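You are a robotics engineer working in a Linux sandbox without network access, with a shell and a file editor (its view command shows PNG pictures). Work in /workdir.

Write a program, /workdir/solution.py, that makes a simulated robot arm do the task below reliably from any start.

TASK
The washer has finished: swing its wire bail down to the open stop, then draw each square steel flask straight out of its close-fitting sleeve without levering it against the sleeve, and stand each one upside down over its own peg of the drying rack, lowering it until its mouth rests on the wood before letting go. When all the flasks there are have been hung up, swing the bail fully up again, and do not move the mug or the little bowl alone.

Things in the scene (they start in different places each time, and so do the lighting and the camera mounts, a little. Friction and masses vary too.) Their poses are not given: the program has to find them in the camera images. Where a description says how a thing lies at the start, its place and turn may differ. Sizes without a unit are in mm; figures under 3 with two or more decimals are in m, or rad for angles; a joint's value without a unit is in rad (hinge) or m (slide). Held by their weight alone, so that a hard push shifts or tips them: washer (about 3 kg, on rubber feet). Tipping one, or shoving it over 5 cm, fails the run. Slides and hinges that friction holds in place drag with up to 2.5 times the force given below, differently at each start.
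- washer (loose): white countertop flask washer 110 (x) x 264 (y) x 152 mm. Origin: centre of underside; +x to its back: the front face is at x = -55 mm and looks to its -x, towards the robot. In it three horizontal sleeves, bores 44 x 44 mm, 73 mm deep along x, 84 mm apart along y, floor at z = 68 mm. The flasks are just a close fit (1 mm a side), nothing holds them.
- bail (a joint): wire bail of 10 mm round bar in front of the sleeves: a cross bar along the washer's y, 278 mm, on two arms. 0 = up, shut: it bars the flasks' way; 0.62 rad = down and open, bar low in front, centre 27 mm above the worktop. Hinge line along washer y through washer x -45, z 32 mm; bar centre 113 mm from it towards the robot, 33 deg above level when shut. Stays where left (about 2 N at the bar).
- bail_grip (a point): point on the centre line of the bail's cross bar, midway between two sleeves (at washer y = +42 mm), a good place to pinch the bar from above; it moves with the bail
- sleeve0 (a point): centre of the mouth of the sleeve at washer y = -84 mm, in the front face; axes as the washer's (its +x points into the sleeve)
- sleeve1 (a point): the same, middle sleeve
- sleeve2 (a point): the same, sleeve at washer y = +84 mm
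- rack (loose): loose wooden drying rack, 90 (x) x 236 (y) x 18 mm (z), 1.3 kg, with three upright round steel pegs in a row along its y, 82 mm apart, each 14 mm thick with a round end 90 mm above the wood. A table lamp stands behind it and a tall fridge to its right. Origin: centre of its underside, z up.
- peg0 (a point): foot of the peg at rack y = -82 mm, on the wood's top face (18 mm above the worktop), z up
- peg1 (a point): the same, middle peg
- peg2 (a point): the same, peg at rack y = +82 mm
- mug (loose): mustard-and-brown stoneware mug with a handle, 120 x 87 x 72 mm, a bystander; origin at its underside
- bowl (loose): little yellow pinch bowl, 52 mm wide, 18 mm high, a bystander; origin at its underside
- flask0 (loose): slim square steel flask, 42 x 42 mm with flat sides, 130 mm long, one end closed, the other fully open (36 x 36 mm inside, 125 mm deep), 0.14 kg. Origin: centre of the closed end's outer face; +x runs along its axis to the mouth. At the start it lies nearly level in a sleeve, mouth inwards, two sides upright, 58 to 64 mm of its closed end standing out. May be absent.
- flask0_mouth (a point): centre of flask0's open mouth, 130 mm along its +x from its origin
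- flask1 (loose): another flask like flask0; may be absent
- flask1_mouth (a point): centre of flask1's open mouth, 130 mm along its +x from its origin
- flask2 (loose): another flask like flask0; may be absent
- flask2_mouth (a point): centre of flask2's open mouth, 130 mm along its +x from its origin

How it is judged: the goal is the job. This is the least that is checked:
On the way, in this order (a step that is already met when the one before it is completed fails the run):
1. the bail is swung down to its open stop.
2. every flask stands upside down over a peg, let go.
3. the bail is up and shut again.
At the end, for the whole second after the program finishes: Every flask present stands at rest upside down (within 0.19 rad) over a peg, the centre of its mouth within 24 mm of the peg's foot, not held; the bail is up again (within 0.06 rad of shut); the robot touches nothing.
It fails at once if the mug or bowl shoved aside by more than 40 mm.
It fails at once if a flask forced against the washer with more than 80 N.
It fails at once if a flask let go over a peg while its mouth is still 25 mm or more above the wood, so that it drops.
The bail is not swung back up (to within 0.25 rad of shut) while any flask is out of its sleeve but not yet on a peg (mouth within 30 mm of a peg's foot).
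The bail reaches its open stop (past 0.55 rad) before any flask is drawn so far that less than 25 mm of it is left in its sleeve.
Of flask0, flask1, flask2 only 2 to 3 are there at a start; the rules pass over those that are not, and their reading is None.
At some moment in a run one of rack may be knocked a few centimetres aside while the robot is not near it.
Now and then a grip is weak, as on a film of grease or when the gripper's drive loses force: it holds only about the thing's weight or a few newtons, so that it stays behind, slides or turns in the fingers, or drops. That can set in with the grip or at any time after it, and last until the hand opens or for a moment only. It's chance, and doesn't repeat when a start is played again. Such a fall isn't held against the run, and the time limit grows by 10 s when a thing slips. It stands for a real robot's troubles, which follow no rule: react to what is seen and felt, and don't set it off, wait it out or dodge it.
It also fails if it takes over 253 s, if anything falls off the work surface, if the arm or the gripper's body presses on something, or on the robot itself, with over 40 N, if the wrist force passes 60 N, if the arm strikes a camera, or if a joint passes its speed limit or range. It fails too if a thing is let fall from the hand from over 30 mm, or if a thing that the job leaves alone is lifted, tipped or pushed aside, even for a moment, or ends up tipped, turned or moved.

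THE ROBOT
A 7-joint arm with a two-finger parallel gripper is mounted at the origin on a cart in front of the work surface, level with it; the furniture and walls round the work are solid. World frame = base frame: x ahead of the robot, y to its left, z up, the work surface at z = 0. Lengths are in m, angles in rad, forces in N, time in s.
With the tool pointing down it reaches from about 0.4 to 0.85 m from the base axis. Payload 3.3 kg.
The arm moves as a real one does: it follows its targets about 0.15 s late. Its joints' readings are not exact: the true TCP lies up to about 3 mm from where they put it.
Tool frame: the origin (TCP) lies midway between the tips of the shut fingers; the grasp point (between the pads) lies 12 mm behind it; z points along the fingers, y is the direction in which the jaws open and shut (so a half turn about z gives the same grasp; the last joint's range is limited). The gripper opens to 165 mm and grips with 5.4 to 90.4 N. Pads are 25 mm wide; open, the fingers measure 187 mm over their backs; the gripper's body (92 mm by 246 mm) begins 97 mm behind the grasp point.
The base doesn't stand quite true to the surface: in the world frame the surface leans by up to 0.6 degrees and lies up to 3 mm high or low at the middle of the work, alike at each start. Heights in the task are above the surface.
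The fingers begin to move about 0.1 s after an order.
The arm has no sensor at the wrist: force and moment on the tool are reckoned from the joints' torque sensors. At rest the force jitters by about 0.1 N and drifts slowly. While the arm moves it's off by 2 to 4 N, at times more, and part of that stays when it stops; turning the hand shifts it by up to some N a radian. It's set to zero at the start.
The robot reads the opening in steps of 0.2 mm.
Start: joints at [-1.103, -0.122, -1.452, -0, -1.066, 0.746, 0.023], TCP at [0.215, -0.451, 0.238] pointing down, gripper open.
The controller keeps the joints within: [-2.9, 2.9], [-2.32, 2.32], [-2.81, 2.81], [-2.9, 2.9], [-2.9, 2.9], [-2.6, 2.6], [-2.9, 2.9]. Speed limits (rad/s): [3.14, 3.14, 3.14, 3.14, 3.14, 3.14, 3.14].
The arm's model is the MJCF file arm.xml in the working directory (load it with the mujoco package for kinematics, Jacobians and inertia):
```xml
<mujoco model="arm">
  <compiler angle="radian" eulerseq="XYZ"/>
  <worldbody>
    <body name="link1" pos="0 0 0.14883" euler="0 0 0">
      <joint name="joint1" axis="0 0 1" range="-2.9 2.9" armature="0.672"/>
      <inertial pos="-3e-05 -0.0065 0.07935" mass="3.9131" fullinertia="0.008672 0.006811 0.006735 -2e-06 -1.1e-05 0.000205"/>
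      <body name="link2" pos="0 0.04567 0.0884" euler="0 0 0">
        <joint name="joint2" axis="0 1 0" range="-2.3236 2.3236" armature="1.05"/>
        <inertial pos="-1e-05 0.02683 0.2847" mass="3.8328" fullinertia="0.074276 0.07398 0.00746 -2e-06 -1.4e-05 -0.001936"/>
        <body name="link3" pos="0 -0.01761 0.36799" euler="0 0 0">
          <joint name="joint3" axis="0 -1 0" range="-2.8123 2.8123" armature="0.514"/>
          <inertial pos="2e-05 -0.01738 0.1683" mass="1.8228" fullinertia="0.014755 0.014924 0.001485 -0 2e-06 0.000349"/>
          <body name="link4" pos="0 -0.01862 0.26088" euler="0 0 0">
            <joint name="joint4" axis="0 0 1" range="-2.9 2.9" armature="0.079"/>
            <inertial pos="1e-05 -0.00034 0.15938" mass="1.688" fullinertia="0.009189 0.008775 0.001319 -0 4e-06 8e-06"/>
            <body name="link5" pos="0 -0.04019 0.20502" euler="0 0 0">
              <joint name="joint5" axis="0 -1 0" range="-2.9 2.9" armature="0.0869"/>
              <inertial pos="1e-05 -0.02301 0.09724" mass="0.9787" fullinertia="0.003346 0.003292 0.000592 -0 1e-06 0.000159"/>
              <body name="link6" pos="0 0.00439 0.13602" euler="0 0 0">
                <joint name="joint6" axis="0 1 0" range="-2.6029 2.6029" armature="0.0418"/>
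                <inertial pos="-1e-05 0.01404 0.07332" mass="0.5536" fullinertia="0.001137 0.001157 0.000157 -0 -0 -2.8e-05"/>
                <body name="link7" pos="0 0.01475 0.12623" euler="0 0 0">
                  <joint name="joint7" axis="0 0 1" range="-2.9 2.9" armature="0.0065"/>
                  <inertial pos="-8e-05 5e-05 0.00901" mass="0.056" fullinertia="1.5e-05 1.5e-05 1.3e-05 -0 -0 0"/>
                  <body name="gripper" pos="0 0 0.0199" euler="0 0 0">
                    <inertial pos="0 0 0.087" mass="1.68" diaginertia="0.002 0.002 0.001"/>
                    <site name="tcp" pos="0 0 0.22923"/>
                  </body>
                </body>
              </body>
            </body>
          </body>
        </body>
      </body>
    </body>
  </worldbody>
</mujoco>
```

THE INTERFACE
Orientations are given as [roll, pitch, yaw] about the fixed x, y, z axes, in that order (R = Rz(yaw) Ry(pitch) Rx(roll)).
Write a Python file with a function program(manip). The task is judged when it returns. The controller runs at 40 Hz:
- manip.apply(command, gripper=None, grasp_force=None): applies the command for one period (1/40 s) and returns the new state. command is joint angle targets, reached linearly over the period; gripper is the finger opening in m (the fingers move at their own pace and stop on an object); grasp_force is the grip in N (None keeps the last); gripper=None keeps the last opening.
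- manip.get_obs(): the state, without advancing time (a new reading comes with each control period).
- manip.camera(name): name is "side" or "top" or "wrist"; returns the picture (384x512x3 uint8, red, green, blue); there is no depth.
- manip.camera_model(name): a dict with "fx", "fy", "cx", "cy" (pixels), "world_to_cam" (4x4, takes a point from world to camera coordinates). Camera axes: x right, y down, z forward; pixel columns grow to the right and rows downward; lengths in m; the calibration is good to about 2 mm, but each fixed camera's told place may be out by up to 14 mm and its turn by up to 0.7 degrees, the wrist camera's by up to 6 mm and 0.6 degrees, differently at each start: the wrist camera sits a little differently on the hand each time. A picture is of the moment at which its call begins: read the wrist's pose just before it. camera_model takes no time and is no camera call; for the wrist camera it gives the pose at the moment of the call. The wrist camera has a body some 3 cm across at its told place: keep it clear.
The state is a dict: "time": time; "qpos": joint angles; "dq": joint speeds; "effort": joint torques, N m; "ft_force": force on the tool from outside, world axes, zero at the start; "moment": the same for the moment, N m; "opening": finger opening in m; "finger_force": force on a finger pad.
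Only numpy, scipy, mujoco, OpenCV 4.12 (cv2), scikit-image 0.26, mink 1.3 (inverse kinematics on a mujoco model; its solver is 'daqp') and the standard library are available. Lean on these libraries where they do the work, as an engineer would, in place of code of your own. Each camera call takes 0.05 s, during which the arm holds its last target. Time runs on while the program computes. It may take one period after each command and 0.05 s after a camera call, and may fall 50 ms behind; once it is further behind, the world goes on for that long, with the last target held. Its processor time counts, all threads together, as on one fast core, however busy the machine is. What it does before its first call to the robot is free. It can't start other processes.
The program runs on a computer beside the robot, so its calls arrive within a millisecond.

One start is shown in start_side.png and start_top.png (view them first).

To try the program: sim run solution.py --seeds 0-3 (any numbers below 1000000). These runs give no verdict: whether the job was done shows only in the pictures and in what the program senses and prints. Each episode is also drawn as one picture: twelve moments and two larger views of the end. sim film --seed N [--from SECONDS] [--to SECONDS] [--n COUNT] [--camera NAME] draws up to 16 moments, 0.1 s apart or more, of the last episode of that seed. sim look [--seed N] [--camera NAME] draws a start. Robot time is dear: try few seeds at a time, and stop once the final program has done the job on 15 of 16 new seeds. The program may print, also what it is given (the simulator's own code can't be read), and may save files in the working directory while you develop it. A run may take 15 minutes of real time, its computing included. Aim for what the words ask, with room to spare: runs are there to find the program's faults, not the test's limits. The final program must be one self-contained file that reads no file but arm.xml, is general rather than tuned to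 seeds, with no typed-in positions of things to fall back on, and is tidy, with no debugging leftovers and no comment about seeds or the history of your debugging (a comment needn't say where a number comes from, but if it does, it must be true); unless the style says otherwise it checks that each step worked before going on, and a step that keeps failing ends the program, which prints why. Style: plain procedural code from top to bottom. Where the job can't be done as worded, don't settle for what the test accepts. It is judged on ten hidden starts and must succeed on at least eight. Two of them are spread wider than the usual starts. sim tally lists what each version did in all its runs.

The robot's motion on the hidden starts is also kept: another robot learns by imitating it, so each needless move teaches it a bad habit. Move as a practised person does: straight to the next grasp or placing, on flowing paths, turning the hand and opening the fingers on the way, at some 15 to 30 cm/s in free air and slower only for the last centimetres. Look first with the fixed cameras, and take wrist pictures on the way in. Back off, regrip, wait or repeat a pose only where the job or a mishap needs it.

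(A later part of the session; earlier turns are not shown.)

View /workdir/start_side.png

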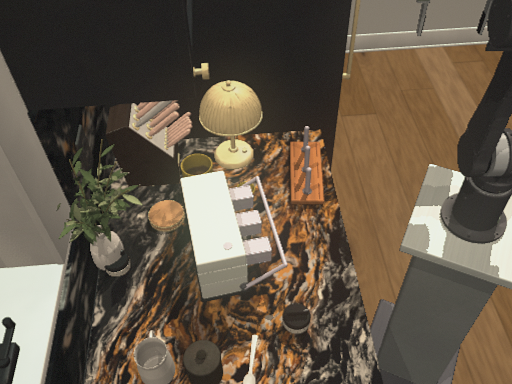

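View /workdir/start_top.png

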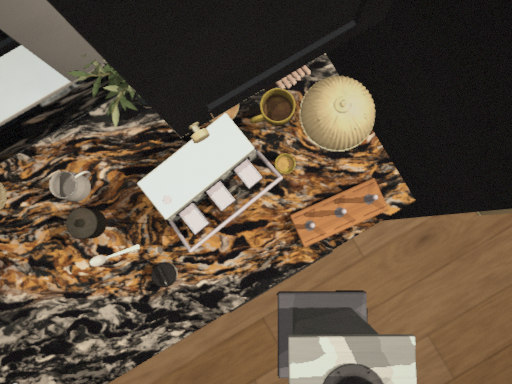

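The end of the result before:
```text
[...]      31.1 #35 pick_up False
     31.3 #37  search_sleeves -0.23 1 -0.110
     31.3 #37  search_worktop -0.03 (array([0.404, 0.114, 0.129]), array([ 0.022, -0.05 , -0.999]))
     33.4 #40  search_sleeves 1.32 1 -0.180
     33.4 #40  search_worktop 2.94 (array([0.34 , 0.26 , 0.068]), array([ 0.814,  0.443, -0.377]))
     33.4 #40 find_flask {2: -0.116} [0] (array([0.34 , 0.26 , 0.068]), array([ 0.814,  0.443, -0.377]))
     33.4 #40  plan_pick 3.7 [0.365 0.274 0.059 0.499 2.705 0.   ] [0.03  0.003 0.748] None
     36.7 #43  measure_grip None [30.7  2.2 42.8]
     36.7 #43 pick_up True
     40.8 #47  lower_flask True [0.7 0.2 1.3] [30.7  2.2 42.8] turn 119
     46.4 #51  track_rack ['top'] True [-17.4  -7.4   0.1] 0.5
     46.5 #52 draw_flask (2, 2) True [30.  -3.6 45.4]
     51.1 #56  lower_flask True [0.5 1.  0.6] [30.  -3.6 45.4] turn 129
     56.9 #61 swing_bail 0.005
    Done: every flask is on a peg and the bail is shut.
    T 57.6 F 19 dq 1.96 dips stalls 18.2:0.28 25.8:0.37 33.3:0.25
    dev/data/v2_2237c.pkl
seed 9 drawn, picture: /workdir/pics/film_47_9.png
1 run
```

```bash
cd /workdir && python dev/pick.py v2_2237c:15.2:18.4 v2_2237c:25.7:26 v2_2237c:31:33.5 v2_2237c:57.5:59; python dev/show.py v2_2237c 29.8 31.4 3
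```

View /workdir/dev/w.png

```text
29.81 [411.7 298.8 119.8] [ 29. 169.   0.] err [ 2.5 -2.7 38.3] F [-1.5  5.4 -0. ] op 41.8 ff 44.8
29.88 [411.7 298.8 104.1] [ 29. 169.   0.] err [ 1.6 -0.4 35.4] F [-1.2  2.8 -2.9] op 41.8 ff 44.8
29.96 [411.7 298.8  92.3] [ 29. 169.   0.] err [ 0.3  0.5 29. ] F [-0.2  4.4 -2.8] op 41.8 ff 44.8
30.03 [411.7 298.8  83.6] [ 29. 169.   0.] err [-0.2  0.7 22.7] F [-0.2  4.7 -2.9] op 41.8 ff 44.8
30.11 [411.7 298.8  77.2] [ 29. 169.   0.] err [-0.2  0.5 17.3] F [-2.1  3.6 -2.7] op 41.8 ff 44.8
30.18 [411.7 298.8  72.4] [ 29. 169.   0.] err [-0.1 -0.  13. ] F [ 0.7  4.6 -0.6] op 41.8 ff 44.8
30.26 [411.7 298.8  68.5] [ 29. 169.   0.] err [ 0.1 -0.8 10.1] F [-0.1  5.1 -2.3] op 41.8 ff 44.8
30.33 [411.7 298.8  64.9] [ 29. 169.   0.] err [ 0.3 -1.5  8.5] F [-0.6  3.8 -3.5] op 41.8 ff 44.8
30.41 [411.7 298.8  63.1] [ 29. 169.   0.] err [ 0.4 -1.3  6.2] F [-1.9  3.3 -1.1] op 41.8 ff 44.8
30.48 [411.7 298.8  60.8] [ 29. 169.   0.] err [ 0.3 -1.1  5.2] F [-1.5  3.8 -2.1] op 41.8 ff 44.8
30.56 [411.7 298.8  55.8] [ 29. 169.   0.] err [ 0.5 -0.7  7.6] F [-0.7  2.8 -1.7] op 41.8 ff 44.8
30.63 [411.7 298.8  51.7] [ 29. 169.   0.] err [ 0.6 -0.4  8.2] F [-0.4  4.3 -2.1] op 41.8 ff 44.8
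30.71 [411.7 298.8  48.7] [ 29. 169.   0.] err [ 0.3 -0.2  7. ] F [-1.6  3.3 -0.2] op 41.8 ff 44.8
30.78 [411.7 298.8  46.4] [ 29. 169.   0.] err [-0.  -0.1  5.5] F [ 0.8  4.6 -0.9] op 41.8 ff 44.8
30.86 [411.7 298.8  44.5] [ 29. 169.   0.] err [-0.1  0.   4.4] F [ 0.1  3.7 -0.7] op 41.8 ff 44.8
30.93 [411.7 298.8  42.6] [ 29. 169.   0.] err [-0.1  0.1  3.9] F [-0.2  4.1 -1.1] op 41.8 ff 44.8
31.01 [411.7 298.8  40.8] [ 29. 169.   0.] err [0.1 0.1 3.9] F [-0.5  5.7  3.2] op 41.8 ff 44.8
31.08 [411.8 299.1  44.2] [ 29. 169.   0.] err [ 0.2  0.1 -0.3] F [-4.3  4.4  9.7] op 41.8 ff 45.0
31.16 [411.8 299.1  44.2] [ 29. 169.   0.] err [ 0.3  0.1 -0.5] F [-4.5  4.2  9.7] op 41.8 ff 45.0
31.23 [411.8 299.1  44.2] [ 29. 169.   0.] err [ 0.7  0.2 -0.8] F [-1.1  5.6 -1.8] op 47.5 ff 0.0
```

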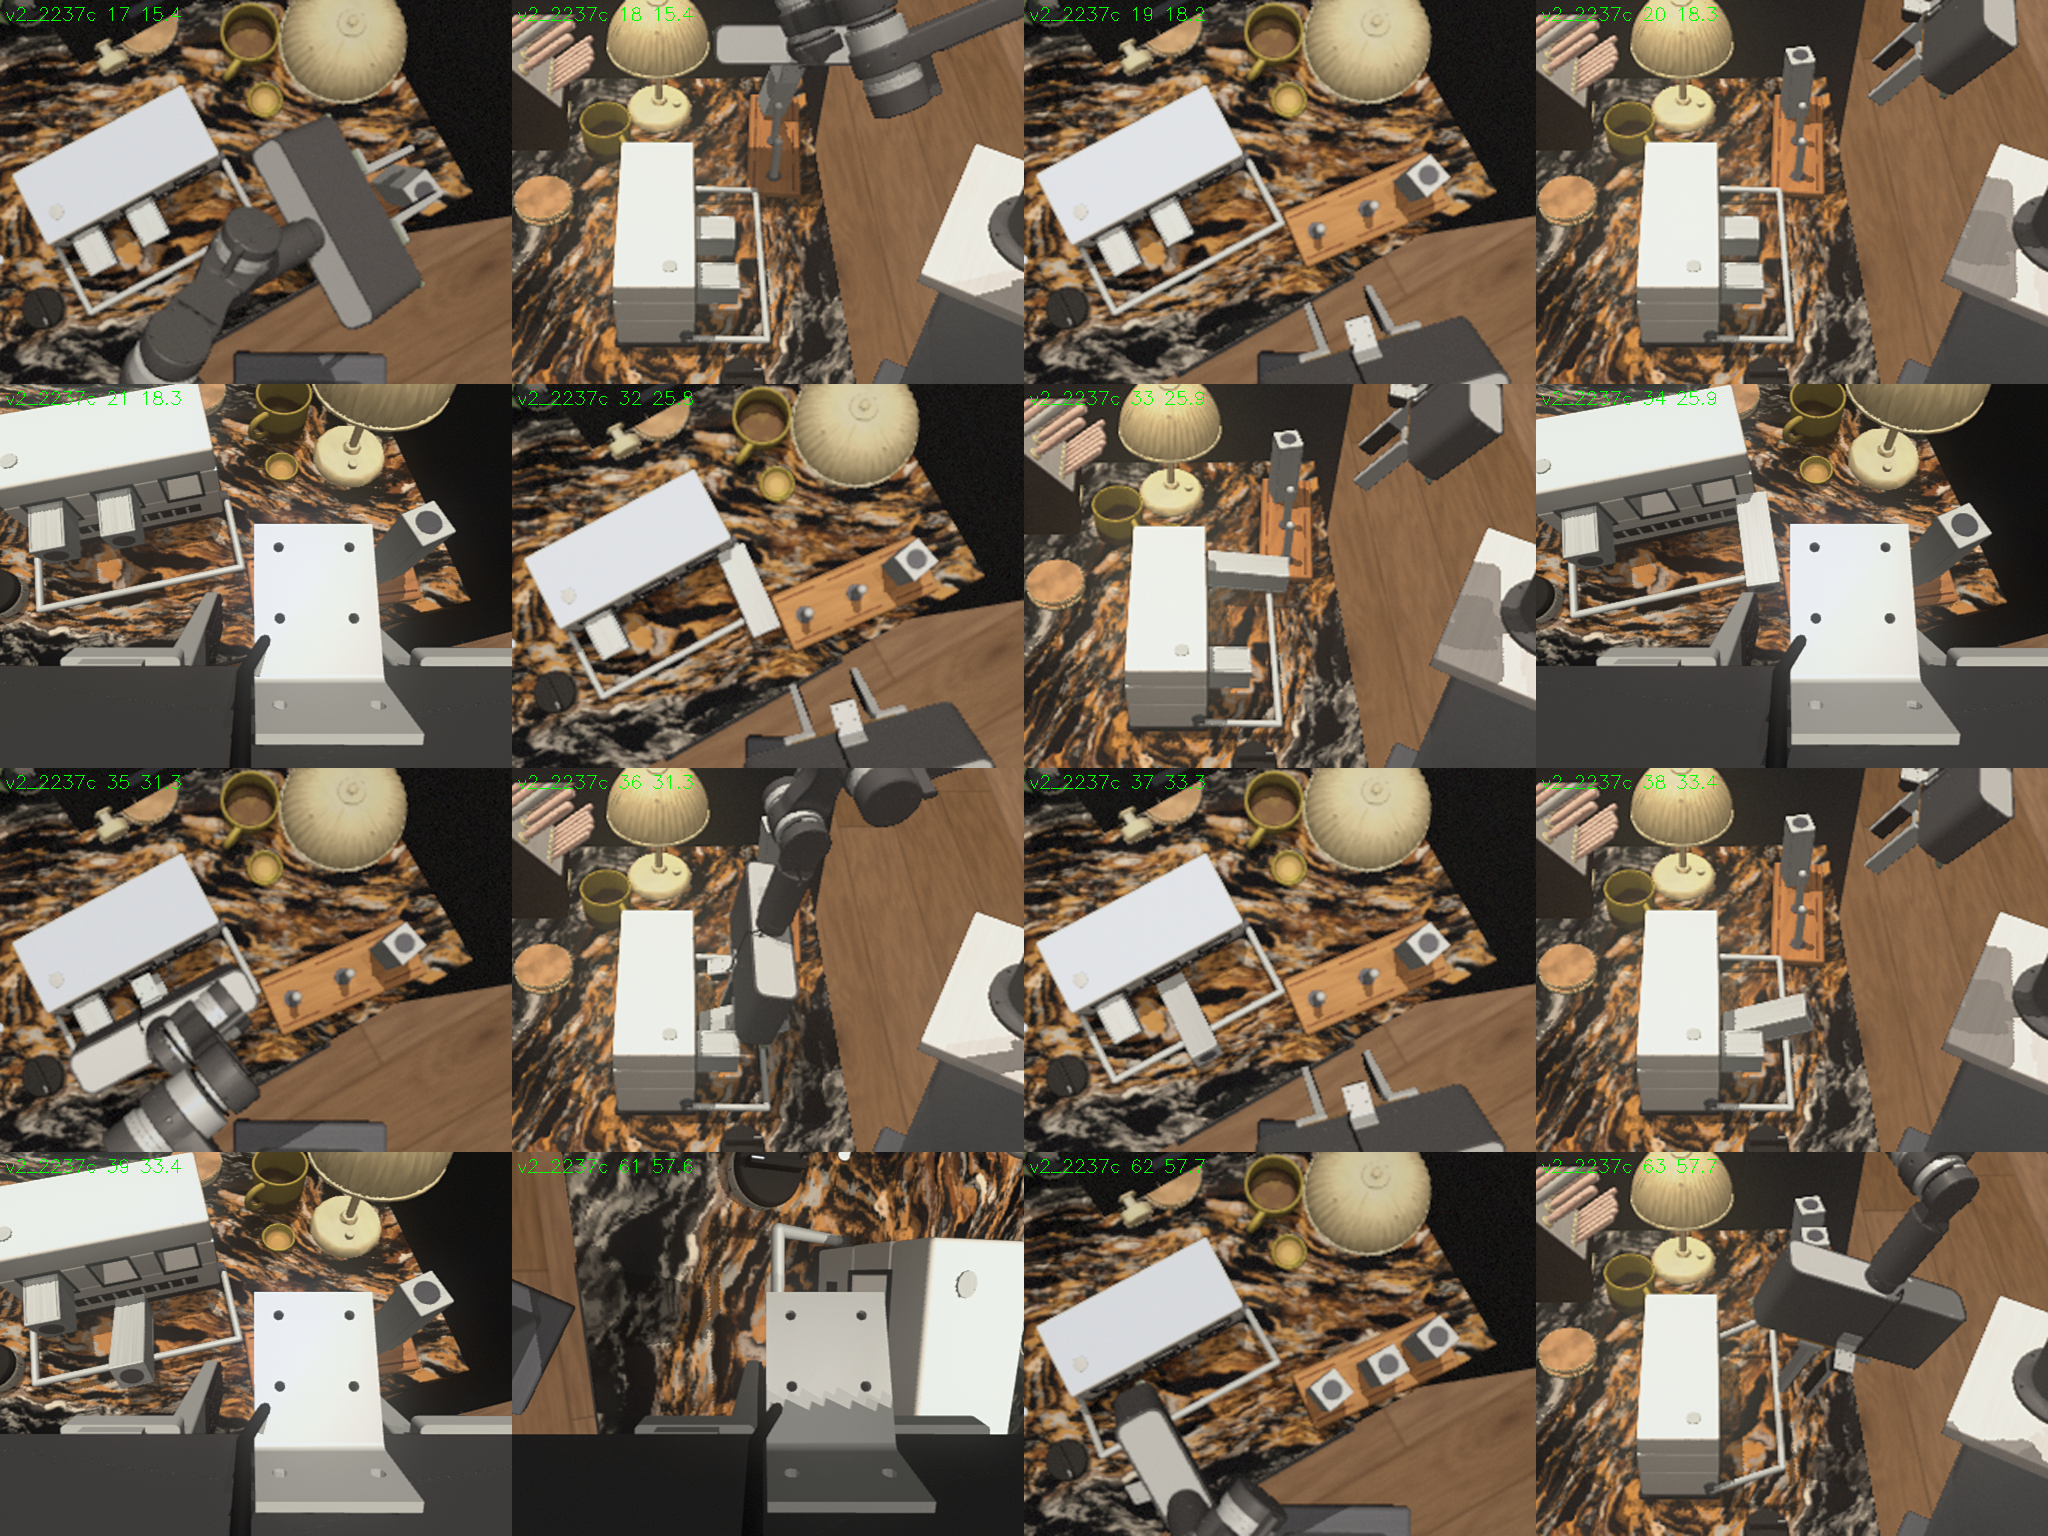

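```bash
cd /workdir && cat > dev/speed.py <<'E'
from show import *
from scipy.spatial.transform import Rotation as Ro
log,pics=load(sys.argv[1]);T=np.array([l[4]['time'] for l in log]);X=np.array([fk(l[4]['qpos']) for l in log])
v=np.linalg.norm(np.diff(X[:,:3,3],axis=0),axis=1)/np.diff(T);w=(Ro.from_matrix(X[1:,:3,:3])*Ro.from_matrix(X[:-1,:3,:3]).inv()).magnitude()/np.diff(T)
im=np.full((420,1900,3),255,np.uint8);k=1880/T[-1]
for y in (0,.1,.15,.2,.3,.4): cv2.line(im,(0,int(400-y*900)),(1900,int(400-y*900)),(200,200,200));cv2.putText(im,str(y),(0,int(398-y*900)),0,.4,(0,0,0))
for t in range(0,int(T[-1]),2): cv2.putText(im,str(t),(int(t*k),415),0,.4,(0,0,0))
for y,c in ((v,(200,0,0)),(w*.2,(0,150,0)),(np.array([l[4]['opening'] for l in log])[1:],(0,0,200))): cv2.polylines(im,[np.int32(np.c_[T[1:]*k,400-y*900])],False,c,1,cv2.LINE_AA)
cv2.imwrite('dev/w.png',im)
E
python dev/speed.py v2_2552; python -m pyflakes solution.py 2>/dev/null; awk 'length>120{print FILENAME": "FNR": "length}' solution.py; python - <<'E'
import ast,re
t=open('/workdir/solution.py').read();m=ast.parse(t)
names=[n.name for n in m.body if isinstance(n,ast.FunctionDef)]+[x.id for n in m.body if isinstance(n,ast.Assign) for x in ast.walk(n.targets[0]) if isinstance(x,ast.Name)]
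print([n for n in names if len(re.findall(r'\b'+n+r'\b',t))<2],len(t.split('\n')))
E
```

View /workdir/dev/w.png

```text
solution.py: 172: 121
solution.py: 722: 122
solution.py: 1305: 123
[] 1480
```

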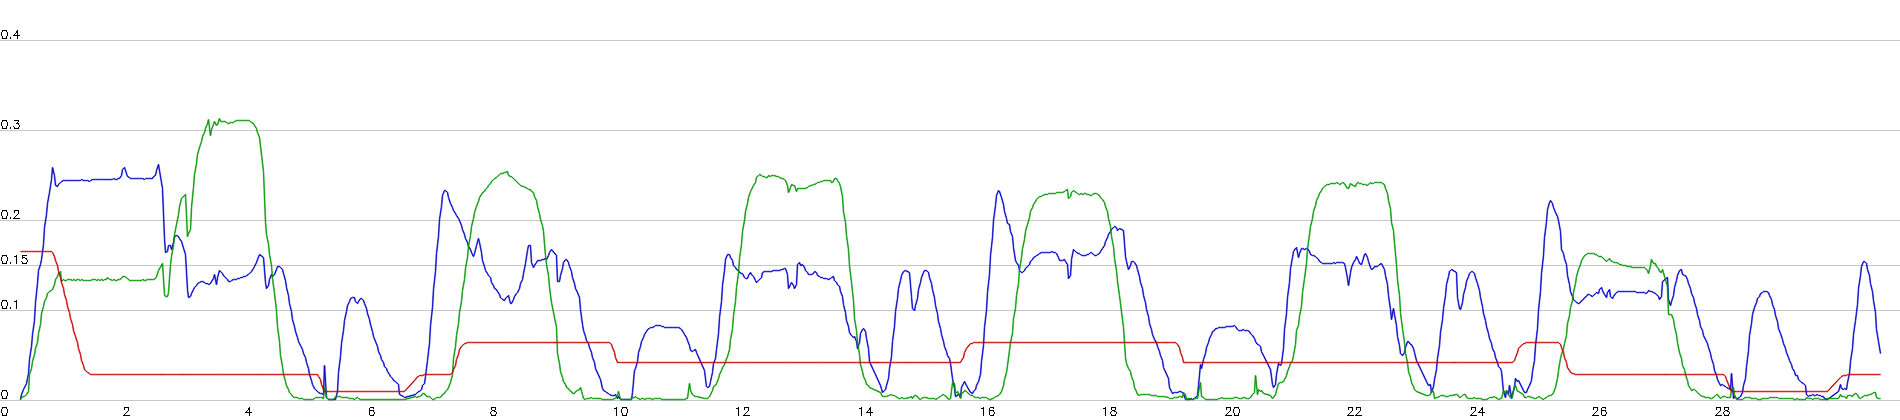

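```bash
cd /workdir && sed -i 's/^METRIC = np.array(\[1, 1, 1, 0.2, 0.2, 0.2\])/METRIC = np.array([1, 1, 1, 0.18, 0.18, 0.18])/; s/^SPEED, ACCELERATION, JOINT_SPEED = 0.28/SPEED, ACCELERATION, JOINT_SPEED = 0.29/' solution.py; sed -n 1,62p solution.py; sed -n 160,225p solution.py; sed -n 900,1190p solution.py
```

```bash
cd /workdir && sed -n 1190,1480p solution.py; sed -n 705,740p solution.py
```

```text
"""Unload the flask washer: bail down, each flask upside down over a peg, bail up.

The fixed cameras find things; the wrist camera refines them on the way in. All pictures
feed one Kalman filter that holds the poses of the cameras, the washer and the rack.
A hand pose is [x, y, z, heading, pitch, spin]: the grasp point and Z-Y-Z Euler angles.
"""
from itertools import combinations, permutations, product
from types import SimpleNamespace

import cv2
import mink
import mujoco
import numpy as np
from scipy.spatial.transform import Rotation

TICK = 1 / 40
GRASP_TO_TCP = 0.012
REACH = (0.33, 0.90)

# Sizes of things, each in its own frame.
WASHER_BOX = np.array([[-0.055, -0.132, 0.0], [0.055, 0.132, 0.152]])
RACK_BOX = np.array([[-0.045, -0.118, 0.0], [0.045, 0.118, 0.018]])
FLASK_BOX = np.array([[0.0, -0.021, -0.021], [0.130, 0.021, 0.021]])
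FLASK_LENGTH, FLASK_WIDTH = 0.130, 0.042
SLEEVE_Y = (-0.084, 0.0, 0.084)
SLEEVE_FRONT, SLEEVE_Z, FLASK_END_X = -0.055, 0.089, -0.116
BEZEL_HALF = 0.026
PEG_Y = (-0.082, 0.0, 0.082)
PEG_FOOT, PEG_TIP, PEG_RADIUS, COLLAR_RADIUS = 0.018, 0.108, 0.007, 0.012
HINGE = np.array([-0.045, 0.0, 0.032])
BAIL_ARM, BAIL_HALF, BAIL_RADIUS, BAIL_GRIP_Y = 0.113, 0.138, 0.005, 0.042
BAIL_RISE, BAIL_OPEN = np.radians(33), 0.62
# Holes in the hand's bracket, from the grasp point, measured in wrist pictures.
BRACKET_HOLES = np.array([[-56.0, 8.35, -122.1], [-56.0, -6.9, -122.1],
                          [-41.95, 8.35, -127.9], [-41.95, -7.0, -127.9]]) / 1000

# A grip on a flask is [along, up, tilt]: the grasp point in the flask's frame, and the
# angle between the fingers and the flask's axis.
GRIP_ALONG, GRIP_UP = 0.030, -0.003
TILTS = np.radians([45, 37, 53, 61, 29, 21, 69])
FLASK_OPENING, FLASK_FORCE = 0.064, 45.0
BAIL_OPENING, BAIL_FORCE = 0.028, 14.0
HOVER = PEG_TIP + 0.022

METRIC = np.array([1, 1, 1, 0.18, 0.18, 0.18])
SPEED, ACCELERATION, JOINT_SPEED = 0.29, 0.8, 1.9
ROOM = 0.03
UP = np.array([0, 0, 1.0, 0, 0, 0])
BUMP, NUDGE = 12.0, 22.0

# The filter's state: a small shift and turn of each of these, in its own frame.
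SLOT = {name: slice(6 * i, 6 * i + 6)
        for i, name in enumerate(("top", "side", "wrist", "washer", "rack"))}
ARM_ERROR = [0.0008] * 3 + [0.001, 0.001, 0.002]
LIGHT, WOOD, STEEL = range(3)
RANDOM = np.random.default_rng(0)


# ---------------------------------------------------------------- geometry

def frame(position=(0, 0, 0), turn=(0, 0, 0)):
    """4x4 pose from a position and a rotation vector."""
    Geom group 0 may look like steel, group 1 does not, and group 3 hides nothing from view.
    The large ball behind the hand is the room that the arm's wrist needs from furniture and from the arm's base.
    """
    # Moving boxes are meshes, because MuJoCo's box-to-box test gives no sound gaps.
    cube = " ".join(map(str, np.ravel(list(product((-1, 1), repeat=3)))))
    meshes = [f'<mesh name="{name}" vertex="{cube}" scale="{size}"/>' for name, size in (
        ("case", "0.030 0.123 0.0455"), ("rail", "0.021 0.123 0.015"), ("bracket", "0.018 0.0135 0.002"),
        ("finger", "0.0125 0.006 0.055"), ("flask", "0.065 0.021 0.021"))]
    fixed = ['<geom group="3" conaffinity="3" pos="{} {} 0.4" size="{} 0.002 0.5" xyaxes="{} {} 0 {} {} 0"/>'.format(
        *(a + b)[:2] / 2, np.linalg.norm(b - a) / 2, *(b - a)[:2], a[1] - b[1], b[0] - a[0]) for a, b in walls]
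    if lamp is not None:
        x, y, z, radius = lamp
        dome = [(radius * np.cos(up) * np.cos(turn) + x, radius * np.cos(up) * np.sin(turn) + y, radius * np.sin(up) + z)
                for turn in np.arange(24) * np.pi / 12 for up in np.linspace(-0.13, 1.45, 8)]
        meshes.append(f'<mesh name="shade" vertex="{" ".join(map(str, np.ravel(dome)))}"/>')
        fixed += ['<geom group="1" type="mesh" mesh="shade"/>',
                  f'<geom group="1" type="cylinder" pos="{x} {y} 0" size="{0.7 * radius} 0.025"/>']
    pegs = [f'<geom type="capsule" fromto="0 {y} 0.018 0 {y} 0.101" size="0.007"/>' for y in PEG_Y]
    rods = [f'<geom type="capsule" fromto="{ends}" size="0.005"/>' for ends in
            ("0 0.138 0 -0.113 0.138 0", "-0.113 0.138 0 -0.113 -0.138 0", "-0.113 -0.138 0 0 -0.138 0")]
    flasks = [f'<body name="flask{i}" mocap="true"><geom pos="0.065 0 0" size="0.065 0.021 0.021"/></body>'
              for i in range(3)]
    links = [f'<body name="link{i}" mocap="true"><geom type="capsule" conaffinity="0" '
             f'fromto="0 0 0 0 0 {length}" size="{radius}"/></body>'
             for i, length, radius in ((2, 0.37, 0.07), (3, 0.26, 0.07), (4, 0.2, 0.08), (5, 0.14, 0.06))]
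    s.scene = mujoco.MjData(mujoco.MjModel.from_xml_string(f"""
    <mujoco>
      <option><flag midphase="disable" multiccd="disable"/></option>
      <default>
        <geom type="box" contype="0" conaffinity="1"/>
        <default class="moving"><geom type="mesh" contype="1" conaffinity="0" margin="{ROOM}"/></default>
      </default>
      <asset>{"".join(meshes)}</asset>
      <worldbody>
        <geom group="3" type="plane" size="2 2 1"/>
        <geom type="capsule" conaffinity="3" fromto="0 0 0 0 0 0.237" size="0.09"/>
        {"".join(fixed + flasks + links)}
        <body name="washer" mocap="true"><geom pos="0 0 0.076" size="0.055 0.132 0.076"/></body>
        <body name="bail" mocap="true">{"".join(rods)}</body>
        <body name="rack" mocap="true">
          <geom group="1" pos="0 0 0.009" size="0.045 0.118 0.009"/>{"".join(pegs)}
        </body>
        <body name="hand" childclass="moving"><freejoint/>
          <geom mesh="case" pos="0 0 -0.1715"/>
          <geom mesh="rail" pos="0 0 -0.112"/>
          <geom mesh="bracket" pos="-0.0432 0 -0.126" euler="0 22.4 0"/>
          <geom group="3" type="sphere" pos="-0.066 0.012 -0.198" size="0.024"/>
          <geom type="capsule" fromto="0 0 -0.25 0 0 -0.365" size="0.045"/>
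          <geom group="3" type="sphere" contype="2" pos="0 0 -0.365" size="0.12"/>
          <geom name="left" mesh="finger" pos="0 0.03 -0.043"/>
          <geom name="right" mesh="finger" pos="0 -0.03 -0.043"/>
        </body>
        <body name="held" childclass="moving"><freejoint/><geom mesh="flask" pos="0.065 0 0"/></body>
      </worldbody>
    </mujoco>"""))


def put(s, name, pose):
    """Place a body of the scene model; None takes it out of the way."""
    body = s.scene.model.body(name)
    pose = frame((0, 0, 5 + body.id)) if pose is None else pose
    quat = np.zeros(4)
    mujoco.mju_mat2Quat(quat, pose[:3, :3].ravel())
    if body.mocapid[0] >= 0:
        s.scene.mocap_pos[body.mocapid[0]], s.scene.mocap_quat[body.mocapid[0]] = pose[:3, 3], quat
    else:


def outward_lean(poses):
    """How far the hand leans away from the robot, which brings the wrist towards the wall cupboard."""
    poses = np.transpose(poses)
    return -np.sin(poses[4]) * np.cos(poses[3] - bearing(poses))


def roomiest(s, poses):
    """Of these hand poses, the one that leaves the hand and its flask most room."""
    arrange(s, FLASK_WIDTH)
    return poses[crowding(s, poses, s.grip)[0].argmin()]


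def clear_route(s, head, tail, grip=None):
    """Waypoints from `head` to `tail`, with one between them if the room that it gains is worth its length.

    That one lies higher, or has the pitch ahead of the heading or behind it. Only an empty hand
    may also swerve towards the robot, where the worktop ends.
    """
    middle, span, options = (head[-1] + tail[0]) / 2, tail[0] - head[-1], []
    inward = np.r_[-unit(middle[:2]), 0, 0, 0, 0] * (grip is None)
    for lead, (rise, back) in product((0, 0.25, -0.25), ((0, 0), (0.04, 0), (0.08, 0), (0.04, 0.05), (0.13, 0))):
        detour = rise * UP + back * inward + lead * span * [0, 0, 0, -1, 1, 0]
        points = [*head, *([middle + detour] if detour.any() else []), *tail]
        path = route(points)
        near = crowding(s, path[::8], grip)[0] + (np.maximum(outward_lean(path[::8]), 0) / 0.2) ** 2
        options.append((0.2 * near.sum() + 20 * travelled(path)[-1], points))
        if near[3:-3].max(initial=0) < 2:
            break
    return min(options, key=lambda option: option[0])[1]


def solve_joints(s, joints, pose, rounds=2):
    s.joints.update(joints)
    s.tasks[0].set_target(mink.SE3.from_matrix(hand_frame(pose) @ frame((0, 0, GRASP_TO_TCP))))
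    for _ in range(rounds):
        s.joints.integrate_inplace(mink.solve_ik(s.joints, s.tasks, 1.0, "daqp", 1e-4, limits=s.limits), 1.0)
    return s.joints.q


def reachable(s, points):
    """Whether the arm can follow these waypoints from where it is, without a jump."""
    joints = s.target
    for pose in route(points)[::-20][::-1]:
        last, joints = joints, solve_joints(s, joints, pose, 3)
        if np.linalg.norm(s.tasks[0].compute_error(s.joints)) > 0.004 or abs(joints - last).max() > 0.9:
            return False
    return True


# ---------------------------------------------------------------- moving

def follow(s, poses, stop=None):
    """Command one pose per tick, slower while a joint is near its top speed. False if `stop` ended the move."""
    poses, place, rate = np.vstack([s.hand, *poses]), 0.0, 1.0
    while place < len(poses) - 1:
        place += rate
        s.hand = resampled(poses, np.arange(len(poses)), [place])[0]
        step = solve_joints(s, s.target, s.hand) - s.target
        haste = abs(step).max() / (JOINT_SPEED * TICK)
        rate = min(1.0, rate / max(haste, 0.9))
        s.target = s.target + step / max(1, haste / 1.25)
        s.obs = s.manip.apply(s.target, s.opening, s.force)
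        s.forces.append(s.obs["ft_force"])
        if stop and stop():
            return False
    return True


def jolt(s):
    """How far the force on the tool has just left its recent level, which takes out the reading's drift."""
    if len(s.forces) < 12:
        return np.zeros(3)
    return np.mean(s.forces[-3:], axis=0) - np.median(s.forces[-26:-6], axis=0)


def holding(s, width=FLASK_WIDTH):
    return abs(s.obs["opening"] - width) < 0.004


def trouble(s, bump=BUMP):
    """Whether the hand has bumped into something or lost its flask, or (told once a grip) the grip has gone weak."""
    if s.grip is not None and s.firm and s.obs["finger_force"] < 0.75 * s.force:
        s.firm = False
        return True
    return (s.grip is not None and not holding(s)) or np.linalg.norm(jolt(s)) > bump


def yield_to(s):
    """Stop pushing: take where the hand is as its target."""
    follow(s, [np.r_[measured_hand(s)[:3, 3], s.hand[3:]]])
    s.forces = []


def move(s, points, bump=BUMP, **pace):
    """Go through waypoints. False if trouble stopped the move."""
    done = follow(s, timed(route([s.hand, *points]), **pace), lambda: trouble(s, bump))
    if np.linalg.norm(jolt(s)) > bump:
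        yield_to(s)
    return done


def press(s, poses, direction, threshold, width=FLASK_WIDTH):
    """Follow poses until what is held meets something along `direction` or is lost. False if neither."""
    stopped = not follow(s, poses, lambda: -jolt(s) @ direction > threshold or not holding(s, width))
    if stopped:
        yield_to(s)
    return stopped


def settle(s, tolerance):
    """Let the arm catch up with its target."""
    follow(s, [s.hand] * 16, lambda: np.linalg.norm(measured_hand(s)[:3, 3] - s.hand[:3]) < tolerance)


def approach(s, points, opening, goal, looks):
    """Follow waypoints, setting the fingers once clear of the start and looking on the way. False on a bump.

    Each look is (distance left, action); the rest of the path is then bent to the new `goal()`.
    """
    poses = timed(route(points))
    steps = [(travelled(poses)[-1] - 0.08, lambda: setattr(s, "opening", opening)), *looks, (-1, lambda: None)]
    for distance, action in sorted(steps, key=lambda step: -step[0]):
        count = np.sum(travelled(poses[::-1]) > distance)
        ramp = np.clip(np.arange(1, len(poses) + 1) / (0.6 * len(poses) + 1e-9), 0, 1)
        poses = poses + (ramp ** 2 * (3 - 2 * ramp))[:, None] * (goal() - poses[-1:])
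        if not follow(s, poses[:count], lambda: trouble(s)):
            yield_to(s)
            return False
        poses = poses[count:]
        action()
    return True


def close_on(s, width, force):
    """Shut the fingers. True if they stop on something about `width` thick."""
    s.opening, s.force, s.firm, seen = 0.0, force, True, []
    for _ in range(40):
        follow(s, [s.hand])
        seen.append(s.obs["opening"])
        if len(seen) > 6 and seen[-1] < width + 0.012 and seen[-3] - seen[-1] < 0.0003:
            break
    s.forces = []
    return holding(s, width)


def let_go(s, opening):
    s.opening, s.grip = opening, None
    follow(s, [s.hand] * 30, lambda: s.obs["opening"] > opening - 0.008)
    s.forces = []


def departure(s):
    """The start of a route that takes the open fingers clear of what they were round."""
    return [s.hand, backed(s.hand, 0.08, 0.04)] if s.hand[2] < 0.2 else [s.hand]


def lookout(s):
    """A pose on the way to the bail from which the wrist camera sees the rack and the washer."""
    turn = bearing(s.pose["rack"][:3, 3] + s.pose["washer"][:3, 3]) - 0.1
    return np.array([0.34 * np.cos(turn), 0.34 * np.sin(turn), 0.27, turn, np.radians(148), 0])


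# ---------------------------------------------------------------- the bail

def bail_pose(s, angle, y, lean):
    """The hand pinching the bar, leaning away from the washer."""
    return backed(np.r_[bar_centre(s, angle, y), heading(s.pose["washer"]), np.pi - lean, -np.pi / 2], 0.002)


def choose_pinch(s):
    """Where along the bar, and how far leaning, the hand has most room for the whole swing."""
    arrange(s, BAIL_OPENING)
    put(s, "bail", None)

    def cost(pinch):
        near, gaps = crowding(s, [bail_pose(s, angle, *pinch) for angle in (0, 0.3, BAIL_OPEN)])
        return near.sum() + 1e4 * max(0.002 - gaps.min(), 0) + 100 * abs(pinch[0] - BAIL_GRIP_Y)

    return min(product(BAIL_GRIP_Y + 0.007 * np.arange(-12, 9), np.radians([22, 28, 16])), key=cost)


def swing_bail(s, end, head, looks):
    """Pinch the bar, swing it until its stop at `end` is felt or just passed, and see where it is."""
    pinch, start = choose_pinch(s), np.clip(s.bail, 0, BAIL_OPEN)

    def goal():
        return bail_pose(s, start, *pinch)

    points = clear_route(s, head, [backed(goal(), 0.07), goal()])
    if approach(s, points, BAIL_OPENING, goal, [*looks, (0.07, lambda: track_washer(s))]):
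        settle(s, 0.002)
        if close_on(s, 2 * BAIL_RADIUS, BAIL_FORCE):
            # The bar rolls on the pads by its radius times the swing, so the fingers lead it by as much.
            arc = np.array([backed(bail_pose(s, angle, *pinch), BAIL_RADIUS * (start - angle))
                            for angle in np.linspace(start, end + 0.02 * np.sign(end - start), 40)])
            poses, onward = timed(arc, speed=0.12, arrival=0.014, creep=0.003), unit(arc[-1, :3] - arc[-2, :3])
            if not press(s, poses[:-20], onward, BUMP, 2 * BAIL_RADIUS):
                press(s, [*poses[-20:], *[poses[-1]] * 6], onward, 4.0, 2 * BAIL_RADIUS)
    s.opening = BAIL_OPENING
    follow(s, [s.hand])
    top, side, wrist = (take_picture(s, name) for name in ("top", "side", "wrist"))
    s.bail = bail_angle(s, [side, wrist])
    track_rack(s, [top, side])
    let_go(s, BAIL_OPENING)


def move_bail(s, end, head, looks=()):
    for _ in range(4):
        swing_bail(s, end, head, looks)
        if (s.bail - end) * (1 if end else -1) > -0.04:
            return
        head, looks = [s.hand, backed(s.hand, 0.05)], ()
    raise RuntimeError(f"the bail stays at {s.bail:.2f} rad instead of {end:.2f}")


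# ---------------------------------------------------------------- hanging a flask

def hang_pose(s, peg, grip, turn, height):
    """The hand holding a flask upside down over a peg, its mouth `height` above the rack's underside."""
    return gripping(peg_point(s, peg, height) + [0, 0, FLASK_LENGTH], turn, np.pi / 2, grip)


def hang_options(s, peg, grip, start, step=10):
    """(cost, heading) for the hand over a peg, within the last joint's range and never leaning away from the robot."""
    outward, lean = bearing(peg_point(s, peg)), np.sin(grip[2])
    turns = start + np.radians(np.arange(-330, 331, step))
    turns = turns[(abs(turns - outward) < 2.9) & (lean * np.cos(turns - outward) < 0.25 - 0.7 * abs(lean))]
    near, _ = crowding(s, [hang_pose(s, peg, grip, turn, z) for turn in turns for z in (PEG_FOOT, 0.07, HOVER)])
    costs = near.reshape(-1, 3).max(axis=1) + 1.5 * abs(turns - start) + 8 * np.maximum(abs(turns - outward) - 2.6, 0)
    return sorted(zip(costs + [600 * np.linalg.norm(bail_shift(s, peg, turn)) for turn in turns], turns))


def bail_shift(s, peg, turn):
    """The shift of the hand that keeps a flask over a peg off the open bail, should the rack stand that close."""
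    foot = moved(np.linalg.inv(s.pose["washer"]), peg_point(s, peg))
    away = foot - np.clip(foot, (HINGE[0] - BAIL_ARM, -BAIL_HALF, -1), (HINGE[0], BAIL_HALF, 1))
    away = s.pose["washer"][:3, :3] @ away - (1e-6, 0, 0)
    skew = bearing(away) - turn
    needed = FLASK_WIDTH / 2 * (abs(np.cos(skew)) + abs(np.sin(skew))) + BAIL_RADIUS + 0.005
    return np.r_[unit(away) * max(needed - np.linalg.norm(away), 0), 0, 0, 0]


def choose_peg(s, count):
    """The peg to fill next, looking ahead to the `count` flasks that are still to be hung."""
    grip, start, costs = (GRIP_ALONG, GRIP_UP, TILTS[0]), heading(s.pose["washer"]), {}
    orders = list(permutations(sorted({0, 1, 2} - set(s.pegs)), count))
    for peg, filled in {(order[i], frozenset(order[:i])) for order in orders for i in range(count)}:
        arrange(s, FLASK_OPENING, {**s.pegs, **dict.fromkeys(filled, 0.0)})
        costs[peg, filled] = hang_options(s, peg, grip, start, 15)[0][0]
    totals = [sum(costs[order[i], frozenset(order[:i])] for i in range(count))
              - 10 * np.linalg.norm(peg_point(s, order[0]) - s.pose["washer"][:3, 3]) for order in orders]
    return orders[np.argmin(totals)][0]


def plan_carry(s, peg):
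    """Waypoints that bring the held flask over a peg, first lifting it if it is low."""
    head = [s.hand]
    if s.hand[2] < 0.2 and np.linalg.norm(s.hand[:2] - peg_point(s, peg)[:2]) > 0.03:
        rising = roomiest(s, [drawn_back(s, s.hand, way) + 0.02 * UP for way in (0.012, 0.006, 0)])
        head.append(rising + [0, 0, 0.05, 0, 0.1, 0])
    arrange(s, FLASK_OPENING)
    for _, turn in hang_options(s, peg, s.grip, s.hand[3]):
        hover = hang_pose(s, peg, s.grip, turn, HOVER)
        if reachable(s, [*head, hover, hang_pose(s, peg, s.grip, turn, PEG_FOOT)]):
            arrange(s, FLASK_WIDTH)
            far = np.linalg.norm((hover - s.hand) * METRIC) > 0.06
            return clear_route(s, head, [hover + 0.03 * UP, hover] if far else [hover], s.grip)[1:]
    raise RuntimeError("there is no way to bring the flask over a peg")


def mouth_offset(s, peg):
    """Where the held flask's mouth is from a peg's foot."""
    return moved(measured_hand(s) @ held_frame(s.grip), (FLASK_LENGTH, 0, 0)) - peg_point(s, peg)


def slide_rack(s, peg, low, aside):
    """With the flask round a peg but above the bail, push the peg aside until the flask has room."""
    way, distance = unit(aside), np.linalg.norm(aside)
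    poses = timed(route([s.hand, low, low + aside + 0.04 * way], 0.01), speed=0.06)
    follow(s, poses, lambda: mouth_offset(s, peg) @ way[:3] > distance + 0.009 or not holding(s))
    follow(s, timed(route([s.hand, low + aside])))
    settle(s, 0.003)
    s.forces = []


def lower_flask(s, peg):
    """Lower the flask round a peg. True if its mouth has come to rest on the wood."""
    above, inside, low, down = (hang_pose(s, peg, s.grip, s.hand[3], z)
                                for z in (PEG_TIP + 0.008, PEG_TIP - 0.028, PEG_FOOT + 0.024, PEG_FOOT - 0.012))
```

```text
                                for z in (PEG_TIP + 0.008, PEG_TIP - 0.028, PEG_FOOT + 0.024, PEG_FOOT - 0.012))
    aside, pace = bail_shift(s, peg, s.hand[3]), dict(speed=0.15, arrival=0.025, creep=0.012)
    poses = timed(route([s.hand, above, inside, low + aside, down + aside], 0.012), **pace)
    entry = np.sum(poses[:, 2] > inside[2])
    if press(s, poses[:entry], -UP[:3], 6.0):
        return False
    wrist = take_picture(s, "wrist")
    if not rack_in_place(s, [wrist]):
        track_rack(s, [wrist, take_picture(s, "top"), take_picture(s, "side")])
    if np.linalg.norm(mouth_offset(s, peg)[:2]) > 0.014:
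        return False
    rest = poses[entry:]
    if np.linalg.norm(aside) > 0.008:
        slide_rack(s, peg, low, aside)
        rest = timed(route([s.hand, down + aside]), **pace)
    felt = press(s, [*rest, *[rest[-1]] * 6], -UP[:3], 4.5)
    if holding(s) and not (felt and mouth_offset(s, peg)[2] < 0.008):
        measure_grip(s)
    return holding(s) and mouth_offset(s, peg)[2] < 0.008


def hang_flask(s, peg):
    """Carry the held flask to a peg and stand it there. False unless it is seen standing there after the release."""
    for attempt in range(8):
        arrived = move(s, plan_carry(s, peg), arrival=0.1)
        settle(s, 0.005)
        if not holding(s):
            return False
        wrist = take_picture(s, "wrist")
        check_grip(s, wrist)
        if not arrived:
            continue
        if not track_rack(s, [wrist, take_picture(s, "top"), take_picture(s, "side")]) and attempt < 2:
            continue
        if np.linalg.norm((hang_pose(s, peg, s.grip, s.hand[3], HOVER) - s.hand) * METRIC) > 0.02:
            continue
        if lower_flask(s, peg):
            grip = s.grip
            let_go(s, FLASK_OPENING)
            if rim_grip(s, take_picture(s, "wrist"), grip) is not None:
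                s.pegs[peg] = s.hand[3] - heading(s.pose["rack"])
            return peg in s.pegs
        if not holding(s):
            return False
        follow(s, timed(route([s.hand, s.hand + max(0.002, HOVER - PEG_FOOT - mouth_offset(s, peg)[2]) * UP])))
    raise RuntimeError("the flask will not go over its peg")


# ---------------------------------------------------------------- drawing a flask

def draw_pose(s, sleeve, grip, end):
    return gripping(in_sleeve(s, sleeve, end)[:3, 3], heading(s.pose["washer"]), -droop(end), grip)


def choose_grip(s, sleeve, peg):
    """The tilt of the fingers that leaves most room both at the sleeve and over the peg."""
    arrange(s, FLASK_OPENING)
    best = np.inf, None
    for rank, tilt in enumerate(TILTS):
        grip = np.array([GRIP_ALONG, GRIP_UP, tilt])
        pose = draw_pose(s, sleeve, grip, FLASK_END_X)
        near, gaps = crowding(s, [drawn_back(s, pose, way) for way in (0, 0.03, 0.06, 0.08)])
        cost = near.max() + 3e3 * max(0.005 - gaps.min(), 0) + 0.7 * rank
        if cost < best[0]:
            best = min(best, (cost + hang_options(s, peg, grip, pose[3])[0][0], grip), key=lambda option: option[0])
    return best[1]


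def sleeve_depth(s):
    """How far the held flask's mouth reaches into its sleeve."""
    flask = np.linalg.inv(s.pose["washer"]) @ measured_hand(s) @ held_frame(s.grip)
    return moved(flask, (FLASK_LENGTH, 0, 0))[0] - SLEEVE_FRONT


def draw_flask(s, sleeve, peg):
    """Grip a flask and draw it straight out of its sleeve. False if it got away or needs a fresh grip.

    A peg that leaves the flask too little room to come out is nudged back with it.
    """
    end = s.sleeves[sleeve]
    grip = choose_grip(s, sleeve, peg)

    def goal():
        return draw_pose(s, sleeve, grip, end)

    if np.linalg.norm((goal() - s.hand) * METRIC) > 0.06:
        points = clear_route(s, departure(s), [backed(goal(), 0.1), goal()])
        if not approach(s, points, FLASK_OPENING, goal, [(0.055, lambda: track_washer(s))]):
            return False
        settle(s, 0.003)
        track_washer(s)
    move(s, [goal()])
    del s.sleeves[sleeve]
    if not close_on(s, FLASK_WIDTH, FLASK_FORCE):
        return False
    s.grip = grip
    for _ in range(3):
        out = roomiest(s, [drawn_back(s, s.hand, sleeve_depth(s) + gap) for gap in (0.012, 0.009, 0.006)])
        drawn = move(s, [out], NUDGE, speed=0.08, departure=0.03)
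        if not drawn:
            settle(s, 0.002)
        elif holding(s):
            track_rack(s, [take_picture(s, "top")])
            check_grip(s, take_picture(s, "wrist"))
        if not holding(s) or sleeve_depth(s) < -0.001:
            break
        if sleeve_depth(s) > 0.015:
            s.sleeves[sleeve] = SLEEVE_FRONT + sleeve_depth(s) - FLASK_LENGTH
            return False
    return holding(s)


# ---------------------------------------------------------------- a flask that got away

def find_flask(s):
    """Find the missing flask: in a sleeve, round a peg, or loose. If in doubt, look again with the hand out of the way."""
    for cameras in (("top", "side"), ("top", "side", "wrist")):
        views = [take_picture(s, name) for name in cameras]
        track_rack(s, views)
        sights = [sight(s, view) for view in views]
        (sleeve_fit, sleeve, end), (fit, flask) = search_sleeves(s, sights), search_worktop(s, sights)
        if sleeve_fit > max(0.3, 0.75 * fit):
            s.sleeves[sleeve] = end
            return
        middle = moved(flask, (FLASK_LENGTH / 2, 0, 0))
        for peg in {0, 1, 2} - set(s.pegs):
            offset = middle - peg_point(s, peg, PEG_FOOT + FLASK_LENGTH / 2)
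            if fit > 0.4 and abs(flask[2, 0]) > 0.98 and np.linalg.norm(offset * [1, 1, 2]) < 0.02:
                s.pegs[peg] = bearing(flask[:3, 1]) - heading(s.pose["rack"])
                return
        if "wrist" not in cameras:
            arrange(s, FLASK_OPENING)
            move(s, clear_route(s, departure(s), [lookout(s)])[1:])
            settle(s, 0.004)
    if fit < 0.6:
        raise RuntimeError("a flask got away and is nowhere to be seen")
    s.loose = closed_end_first(s, views, flask)


def attitudes(pose):
    """The (heading, dip) pairs that describe a square flask with two of its sides upright."""
    level = [pose[:3, i] for i in (1, 2) if abs(pose[2, i]) < min(abs(pose[2, 1:3])) + 0.15]
    turns = [bearing(sign * side) - np.pi / 2 for side in level for sign in (1, -1)]
    return [(bearing(pose[:3, 3]) + wrapped(turn - bearing(pose[:3, 3])),
             np.arctan2(-pose[2, 0], pose[:2, 0] @ (np.cos(turn), np.sin(turn)))) for turn in turns]


def room_cost(s, pose):
    """Cost of reaching down to a pose near the worktop; infinite if the hand doesn't fit or leans away."""
    near, gaps = crowding(s, [pose, backed(pose, 0.03), backed(pose, 0.07)])
    upright = abs(wrapped(pose[4] - np.pi)) < 1.0 and abs(pose[3] - bearing(pose)) < 2.7
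    return near.max() if gaps.min() > 0.001 and outward_lean(pose) < 0.35 and upright else np.inf


def lay_options(s, grip):
    """(cost, hand pose) for laying the held flask across the open bail, its mouth towards a free sleeve."""
    options = []
    for sleeve, dip in product({0, 1, 2} - set(s.sleeves), (0.35, 0.2, 0.1)):
        on_bar = frames(bar_centre(s, BAIL_OPEN, SLEEVE_Y[sleeve]), heading(s.pose["washer"]), dip)
        flask = on_bar @ frame((-0.048, 0, FLASK_WIDTH / 2 + BAIL_RADIUS))
        for turn, slope in attitudes(flask):
            pose = gripping(flask[:3, 3], turn, slope, grip)
            pose[4] %= 2 * np.pi
            options.append((room_cost(s, pose) - 10 * dip, tuple(pose)))
    return sorted(options)


def plan_pick(s, flask, peg):
    """The best grip on a loose flask: cost, hand pose, grip, and where to lay it if that grip can't hang it."""
    arrange(s, FLASK_OPENING)
    options = []
    for (turn, dip), pitch in product(attitudes(flask), np.radians(np.arange(130, 231, 12.5))):
        tilt = wrapped(pitch - np.pi / 2 - dip)
        hangs = hang_options(s, peg, (GRIP_ALONG, 0, tilt), turn, 20)[:1] if abs(tilt) < 1.15 else []
        for along in (GRIP_ALONG,) if hangs else (0.04, 0.065, 0.09):
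            grip = np.array([along, 0.003 * np.cos(dip), tilt])
            pose = gripping(flask[:3, 3], turn, dip, grip)
            pose[4] = pitch
            cost = room_cost(s, pose)
            if cost < np.inf and hangs:
                options.append((cost + hangs[0][0] + 6 * abs(tilt - TILTS[0]), pose, grip, None))
            elif cost < np.inf:
                more, place = lay_options(s, grip)[0]
                options.append((cost + more + 40, pose, grip, np.array(place)))
    for option in sorted(options, key=lambda option: option[0]):
        if option[0] < np.inf and reachable(s, [s.hand, backed(option[1], 0.1), option[1]]):
            return option
    raise RuntimeError("a dropped flask lies where the hand can't take it")


def pick_up(s, peg):
    """Pick up the loose flask. False if it is not in the hand afterwards, or was laid down for a better grip."""
    flask, s.loose = s.loose, None
    _, pose, grip, place = plan_pick(s, flask, peg)
    if not move(s, clear_route(s, departure(s), [backed(pose, 0.12), pose])[1:]):
        return False
    settle(s, 0.002)
    if not close_on(s, FLASK_WIDTH, FLASK_FORCE):
        return False
    s.grip, lifted = grip, pose + 0.08 * UP
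    if place is None:
        move(s, [lifted])
        if holding(s):
            measure_grip(s)
        return holding(s)
    points = clear_route(s, [pose, lifted + 0.08 * UP], [place + 0.14 * UP, place + 0.02 * UP], grip)
    if not move(s, points[1:]):
        return holding(s)
    press(s, timed(route([s.hand, place - 0.005 * UP]), arrival=0.025), -UP[:3], 4.5)
    return False


# ---------------------------------------------------------------- the job

def start(manip):
    """The program's state: the arm's solver and target, and what is known of the scene."""
    cv2.setNumThreads(1)
    model = mujoco.MjModel.from_xml_path("arm.xml")
    posture = mink.PostureTask(model, cost=0.002 * np.array([0, 0.7, 1.5, 1, 0.8, 0.8, 0.2]))
    posture.set_target(np.array([0, 0, -1.8, 0, -1.0, 0.4, 0]))
    s = SimpleNamespace(
        manip=manip, joints=mink.Configuration(model), tasks=[mink.FrameTask("tcp", "site", 1.0, 0.5), posture],
        limits=[mink.ConfigurationLimit(model, min_distance_from_limits=0.04)], opening=None, force=None, forces=[],
        pose={}, covariance=1e-10 * np.eye(30), backdrop={}, marks=flask_marks(),
        bail=0.0, sleeves={}, pegs={}, grip=None, firm=False, loose=None)
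    build_scene(s)
    s.obs = manip.get_obs()
    s.target, hand = s.obs["qpos"], measured_hand(s)
    s.hand = np.r_[hand[:3, 3], bearing(hand[:, 1]) - np.pi / 2, np.pi, 0]
    return s


def survey(s):
    """Find everything from where the arm starts. Returns the two fixed cameras' pictures."""
    top, side, wrist = (take_picture(s, name) for name in ("top", "side", "wrist"))
    for name in ("top", "side"):
        loosen(s, name, [0.008] * 3 + [0.007] * 3)
    loosen(s, "wrist", [0.003] * 3 + [0.004] * 3)
    calibrate_wrist(s, wrist)
    _, saturation, value = top.hsv
    smooth = np.clip(1.5 - 20 * roughness(value), 0, 1)
    washers = find_top_faces(s, top, (saturation < 0.24) & (value > 0.55), WASHER_BOX)
    racks = find_top_faces(s, top, top.channels[WOOD] * smooth, RACK_BOX, PEG_Y)
    s.pose["rack"] = racks[0]
    for body, guesses in (("washer", washers), ("rack", racks)):
        if not locate(s, body, guesses, [0.02, 0.02, 0.0025, 0.005, 0.005, 0.04], ([top], [side])):
            raise RuntimeError(f"the {body} is not to be seen")
    s.sleeves = filled_sleeves(s, (top, side))
    if len(s.sleeves) < 2:
        raise RuntimeError("fewer than two flasks are to be seen")
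    s.backdrop = {view.name: view.channels[STEEL] * (known_depths(s, view) == 9) for view in (top, side)}
    map_surroundings(s, top, side)
    return top, side


def unload(s):
    pictures = survey(s)
    count = len(s.sleeves)

    left = np.linalg.norm((lookout(s) - bail_pose(s, 0, BAIL_GRIP_Y, 0.4)) * METRIC)
    move_bail(s, BAIL_OPEN, [s.hand, lookout(s)],
              [(left + 0.05, lambda: track_rack(s, [take_picture(s, "wrist")])),
               (left - 0.03, lambda: track_washer(s))])
    map_surroundings(s, *pictures)

    mishaps = 0
    while len(s.pegs) < count:
        peg = choose_peg(s, count - len(s.pegs))
        held = draw_flask(s, min(s.sleeves), peg) if s.loose is None else pick_up(s, peg)
        if not (held and hang_flask(s, peg)):
            mishaps += 1
            if mishaps > 8:
                raise RuntimeError("the flasks keep getting away")
            let_go(s, FLASK_OPENING)
            if len(s.sleeves) + len(s.pegs) < count:
                find_flask(s)
            else:
                track_rack(s, [take_picture(s, name) for name in ("top", "side")])

    move_bail(s, 0.0, departure(s))
    move(s, [backed(s.hand, 0.06)], arrival=0.1)
    settle(s, 0.004)


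def program(manip):
    try:
        unload(start(manip))
        print("Done: every flask is on a peg and the bail is shut.")
    except RuntimeError as reason:
        print(f"Stopped: {reason}.")


def flask_fit(s, sights, poses, held=False):
    """How well each flask pose covers steel and lies on edges, about 1 for a whole side.

    If `held`, the poses are in the hand's frame and every pixel counts alike.
    """
    total, marks = np.zeros(len(poses)), s.marks
    for seen in sights:
        view = seen.view
        lens = np.r_[np.c_[np.diag(view.focal), view.centre], [[0, 0, 1]]]
        base = np.linalg.inv(camera_pose(s, view)) @ (view.hand if held else np.eye(4))
        local = np.float32((base @ poses)[:, :3])
        camera, eye = np.float32(lens) @ local, -np.einsum("ni,nij->nj", local[:, :, 3], local[:, :, :3])
        usual = np.float32(base[2, 3] + 0.04) if held else local[:, 2] @ np.float32([[0.065], [0], [0], [1]])

        u, v, depth = (camera @ marks.skin).transpose(1, 0, 2)
        area = np.maximum(eye @ marks.normals - (marks.normals * marks.skin[:3]).sum(axis=0), 0) * usual ** 2 / depth ** 3
        total += (area * cv2.remap(seen.steel, u / depth, v / depth, cv2.INTER_LINEAR)).sum(axis=1) / 48

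        u, v, depth = (camera @ marks.rims).transpose(1, 0, 2)
        du, dv, dz = (camera[:, :, :3] @ marks.besides[2]).transpose(1, 0, 2)
        du, dv = du - dz * u / depth, dv - dz * v / depth
        x, y, hidden = cv2.split(cv2.remap(seen.slopes, u / depth, v / depth, cv2.INTER_LINEAR))
        length = np.hypot(du, dv) + 1e-6
        crisp = np.tanh(np.maximum(abs(x * dv - y * du) - 2 * abs(x * du + y * dv), 0) / length)
        facing = np.maximum(*(eye @ side - (side * marks.rims[:3]).sum(axis=0) for side in marks.besides[:2])) > 0
        shown = facing * (depth < hidden) * length / view.focal[0] * usual / depth
        total += ((crisp - 0.2) * shown).sum(axis=1) / 40
    return total


def climb(score, draws, spread, rounds=5):
    """Cross-entropy search from these draws: the best score and its parameters."""
    for step in range(rounds + 1):
        scores = score(draws)
```

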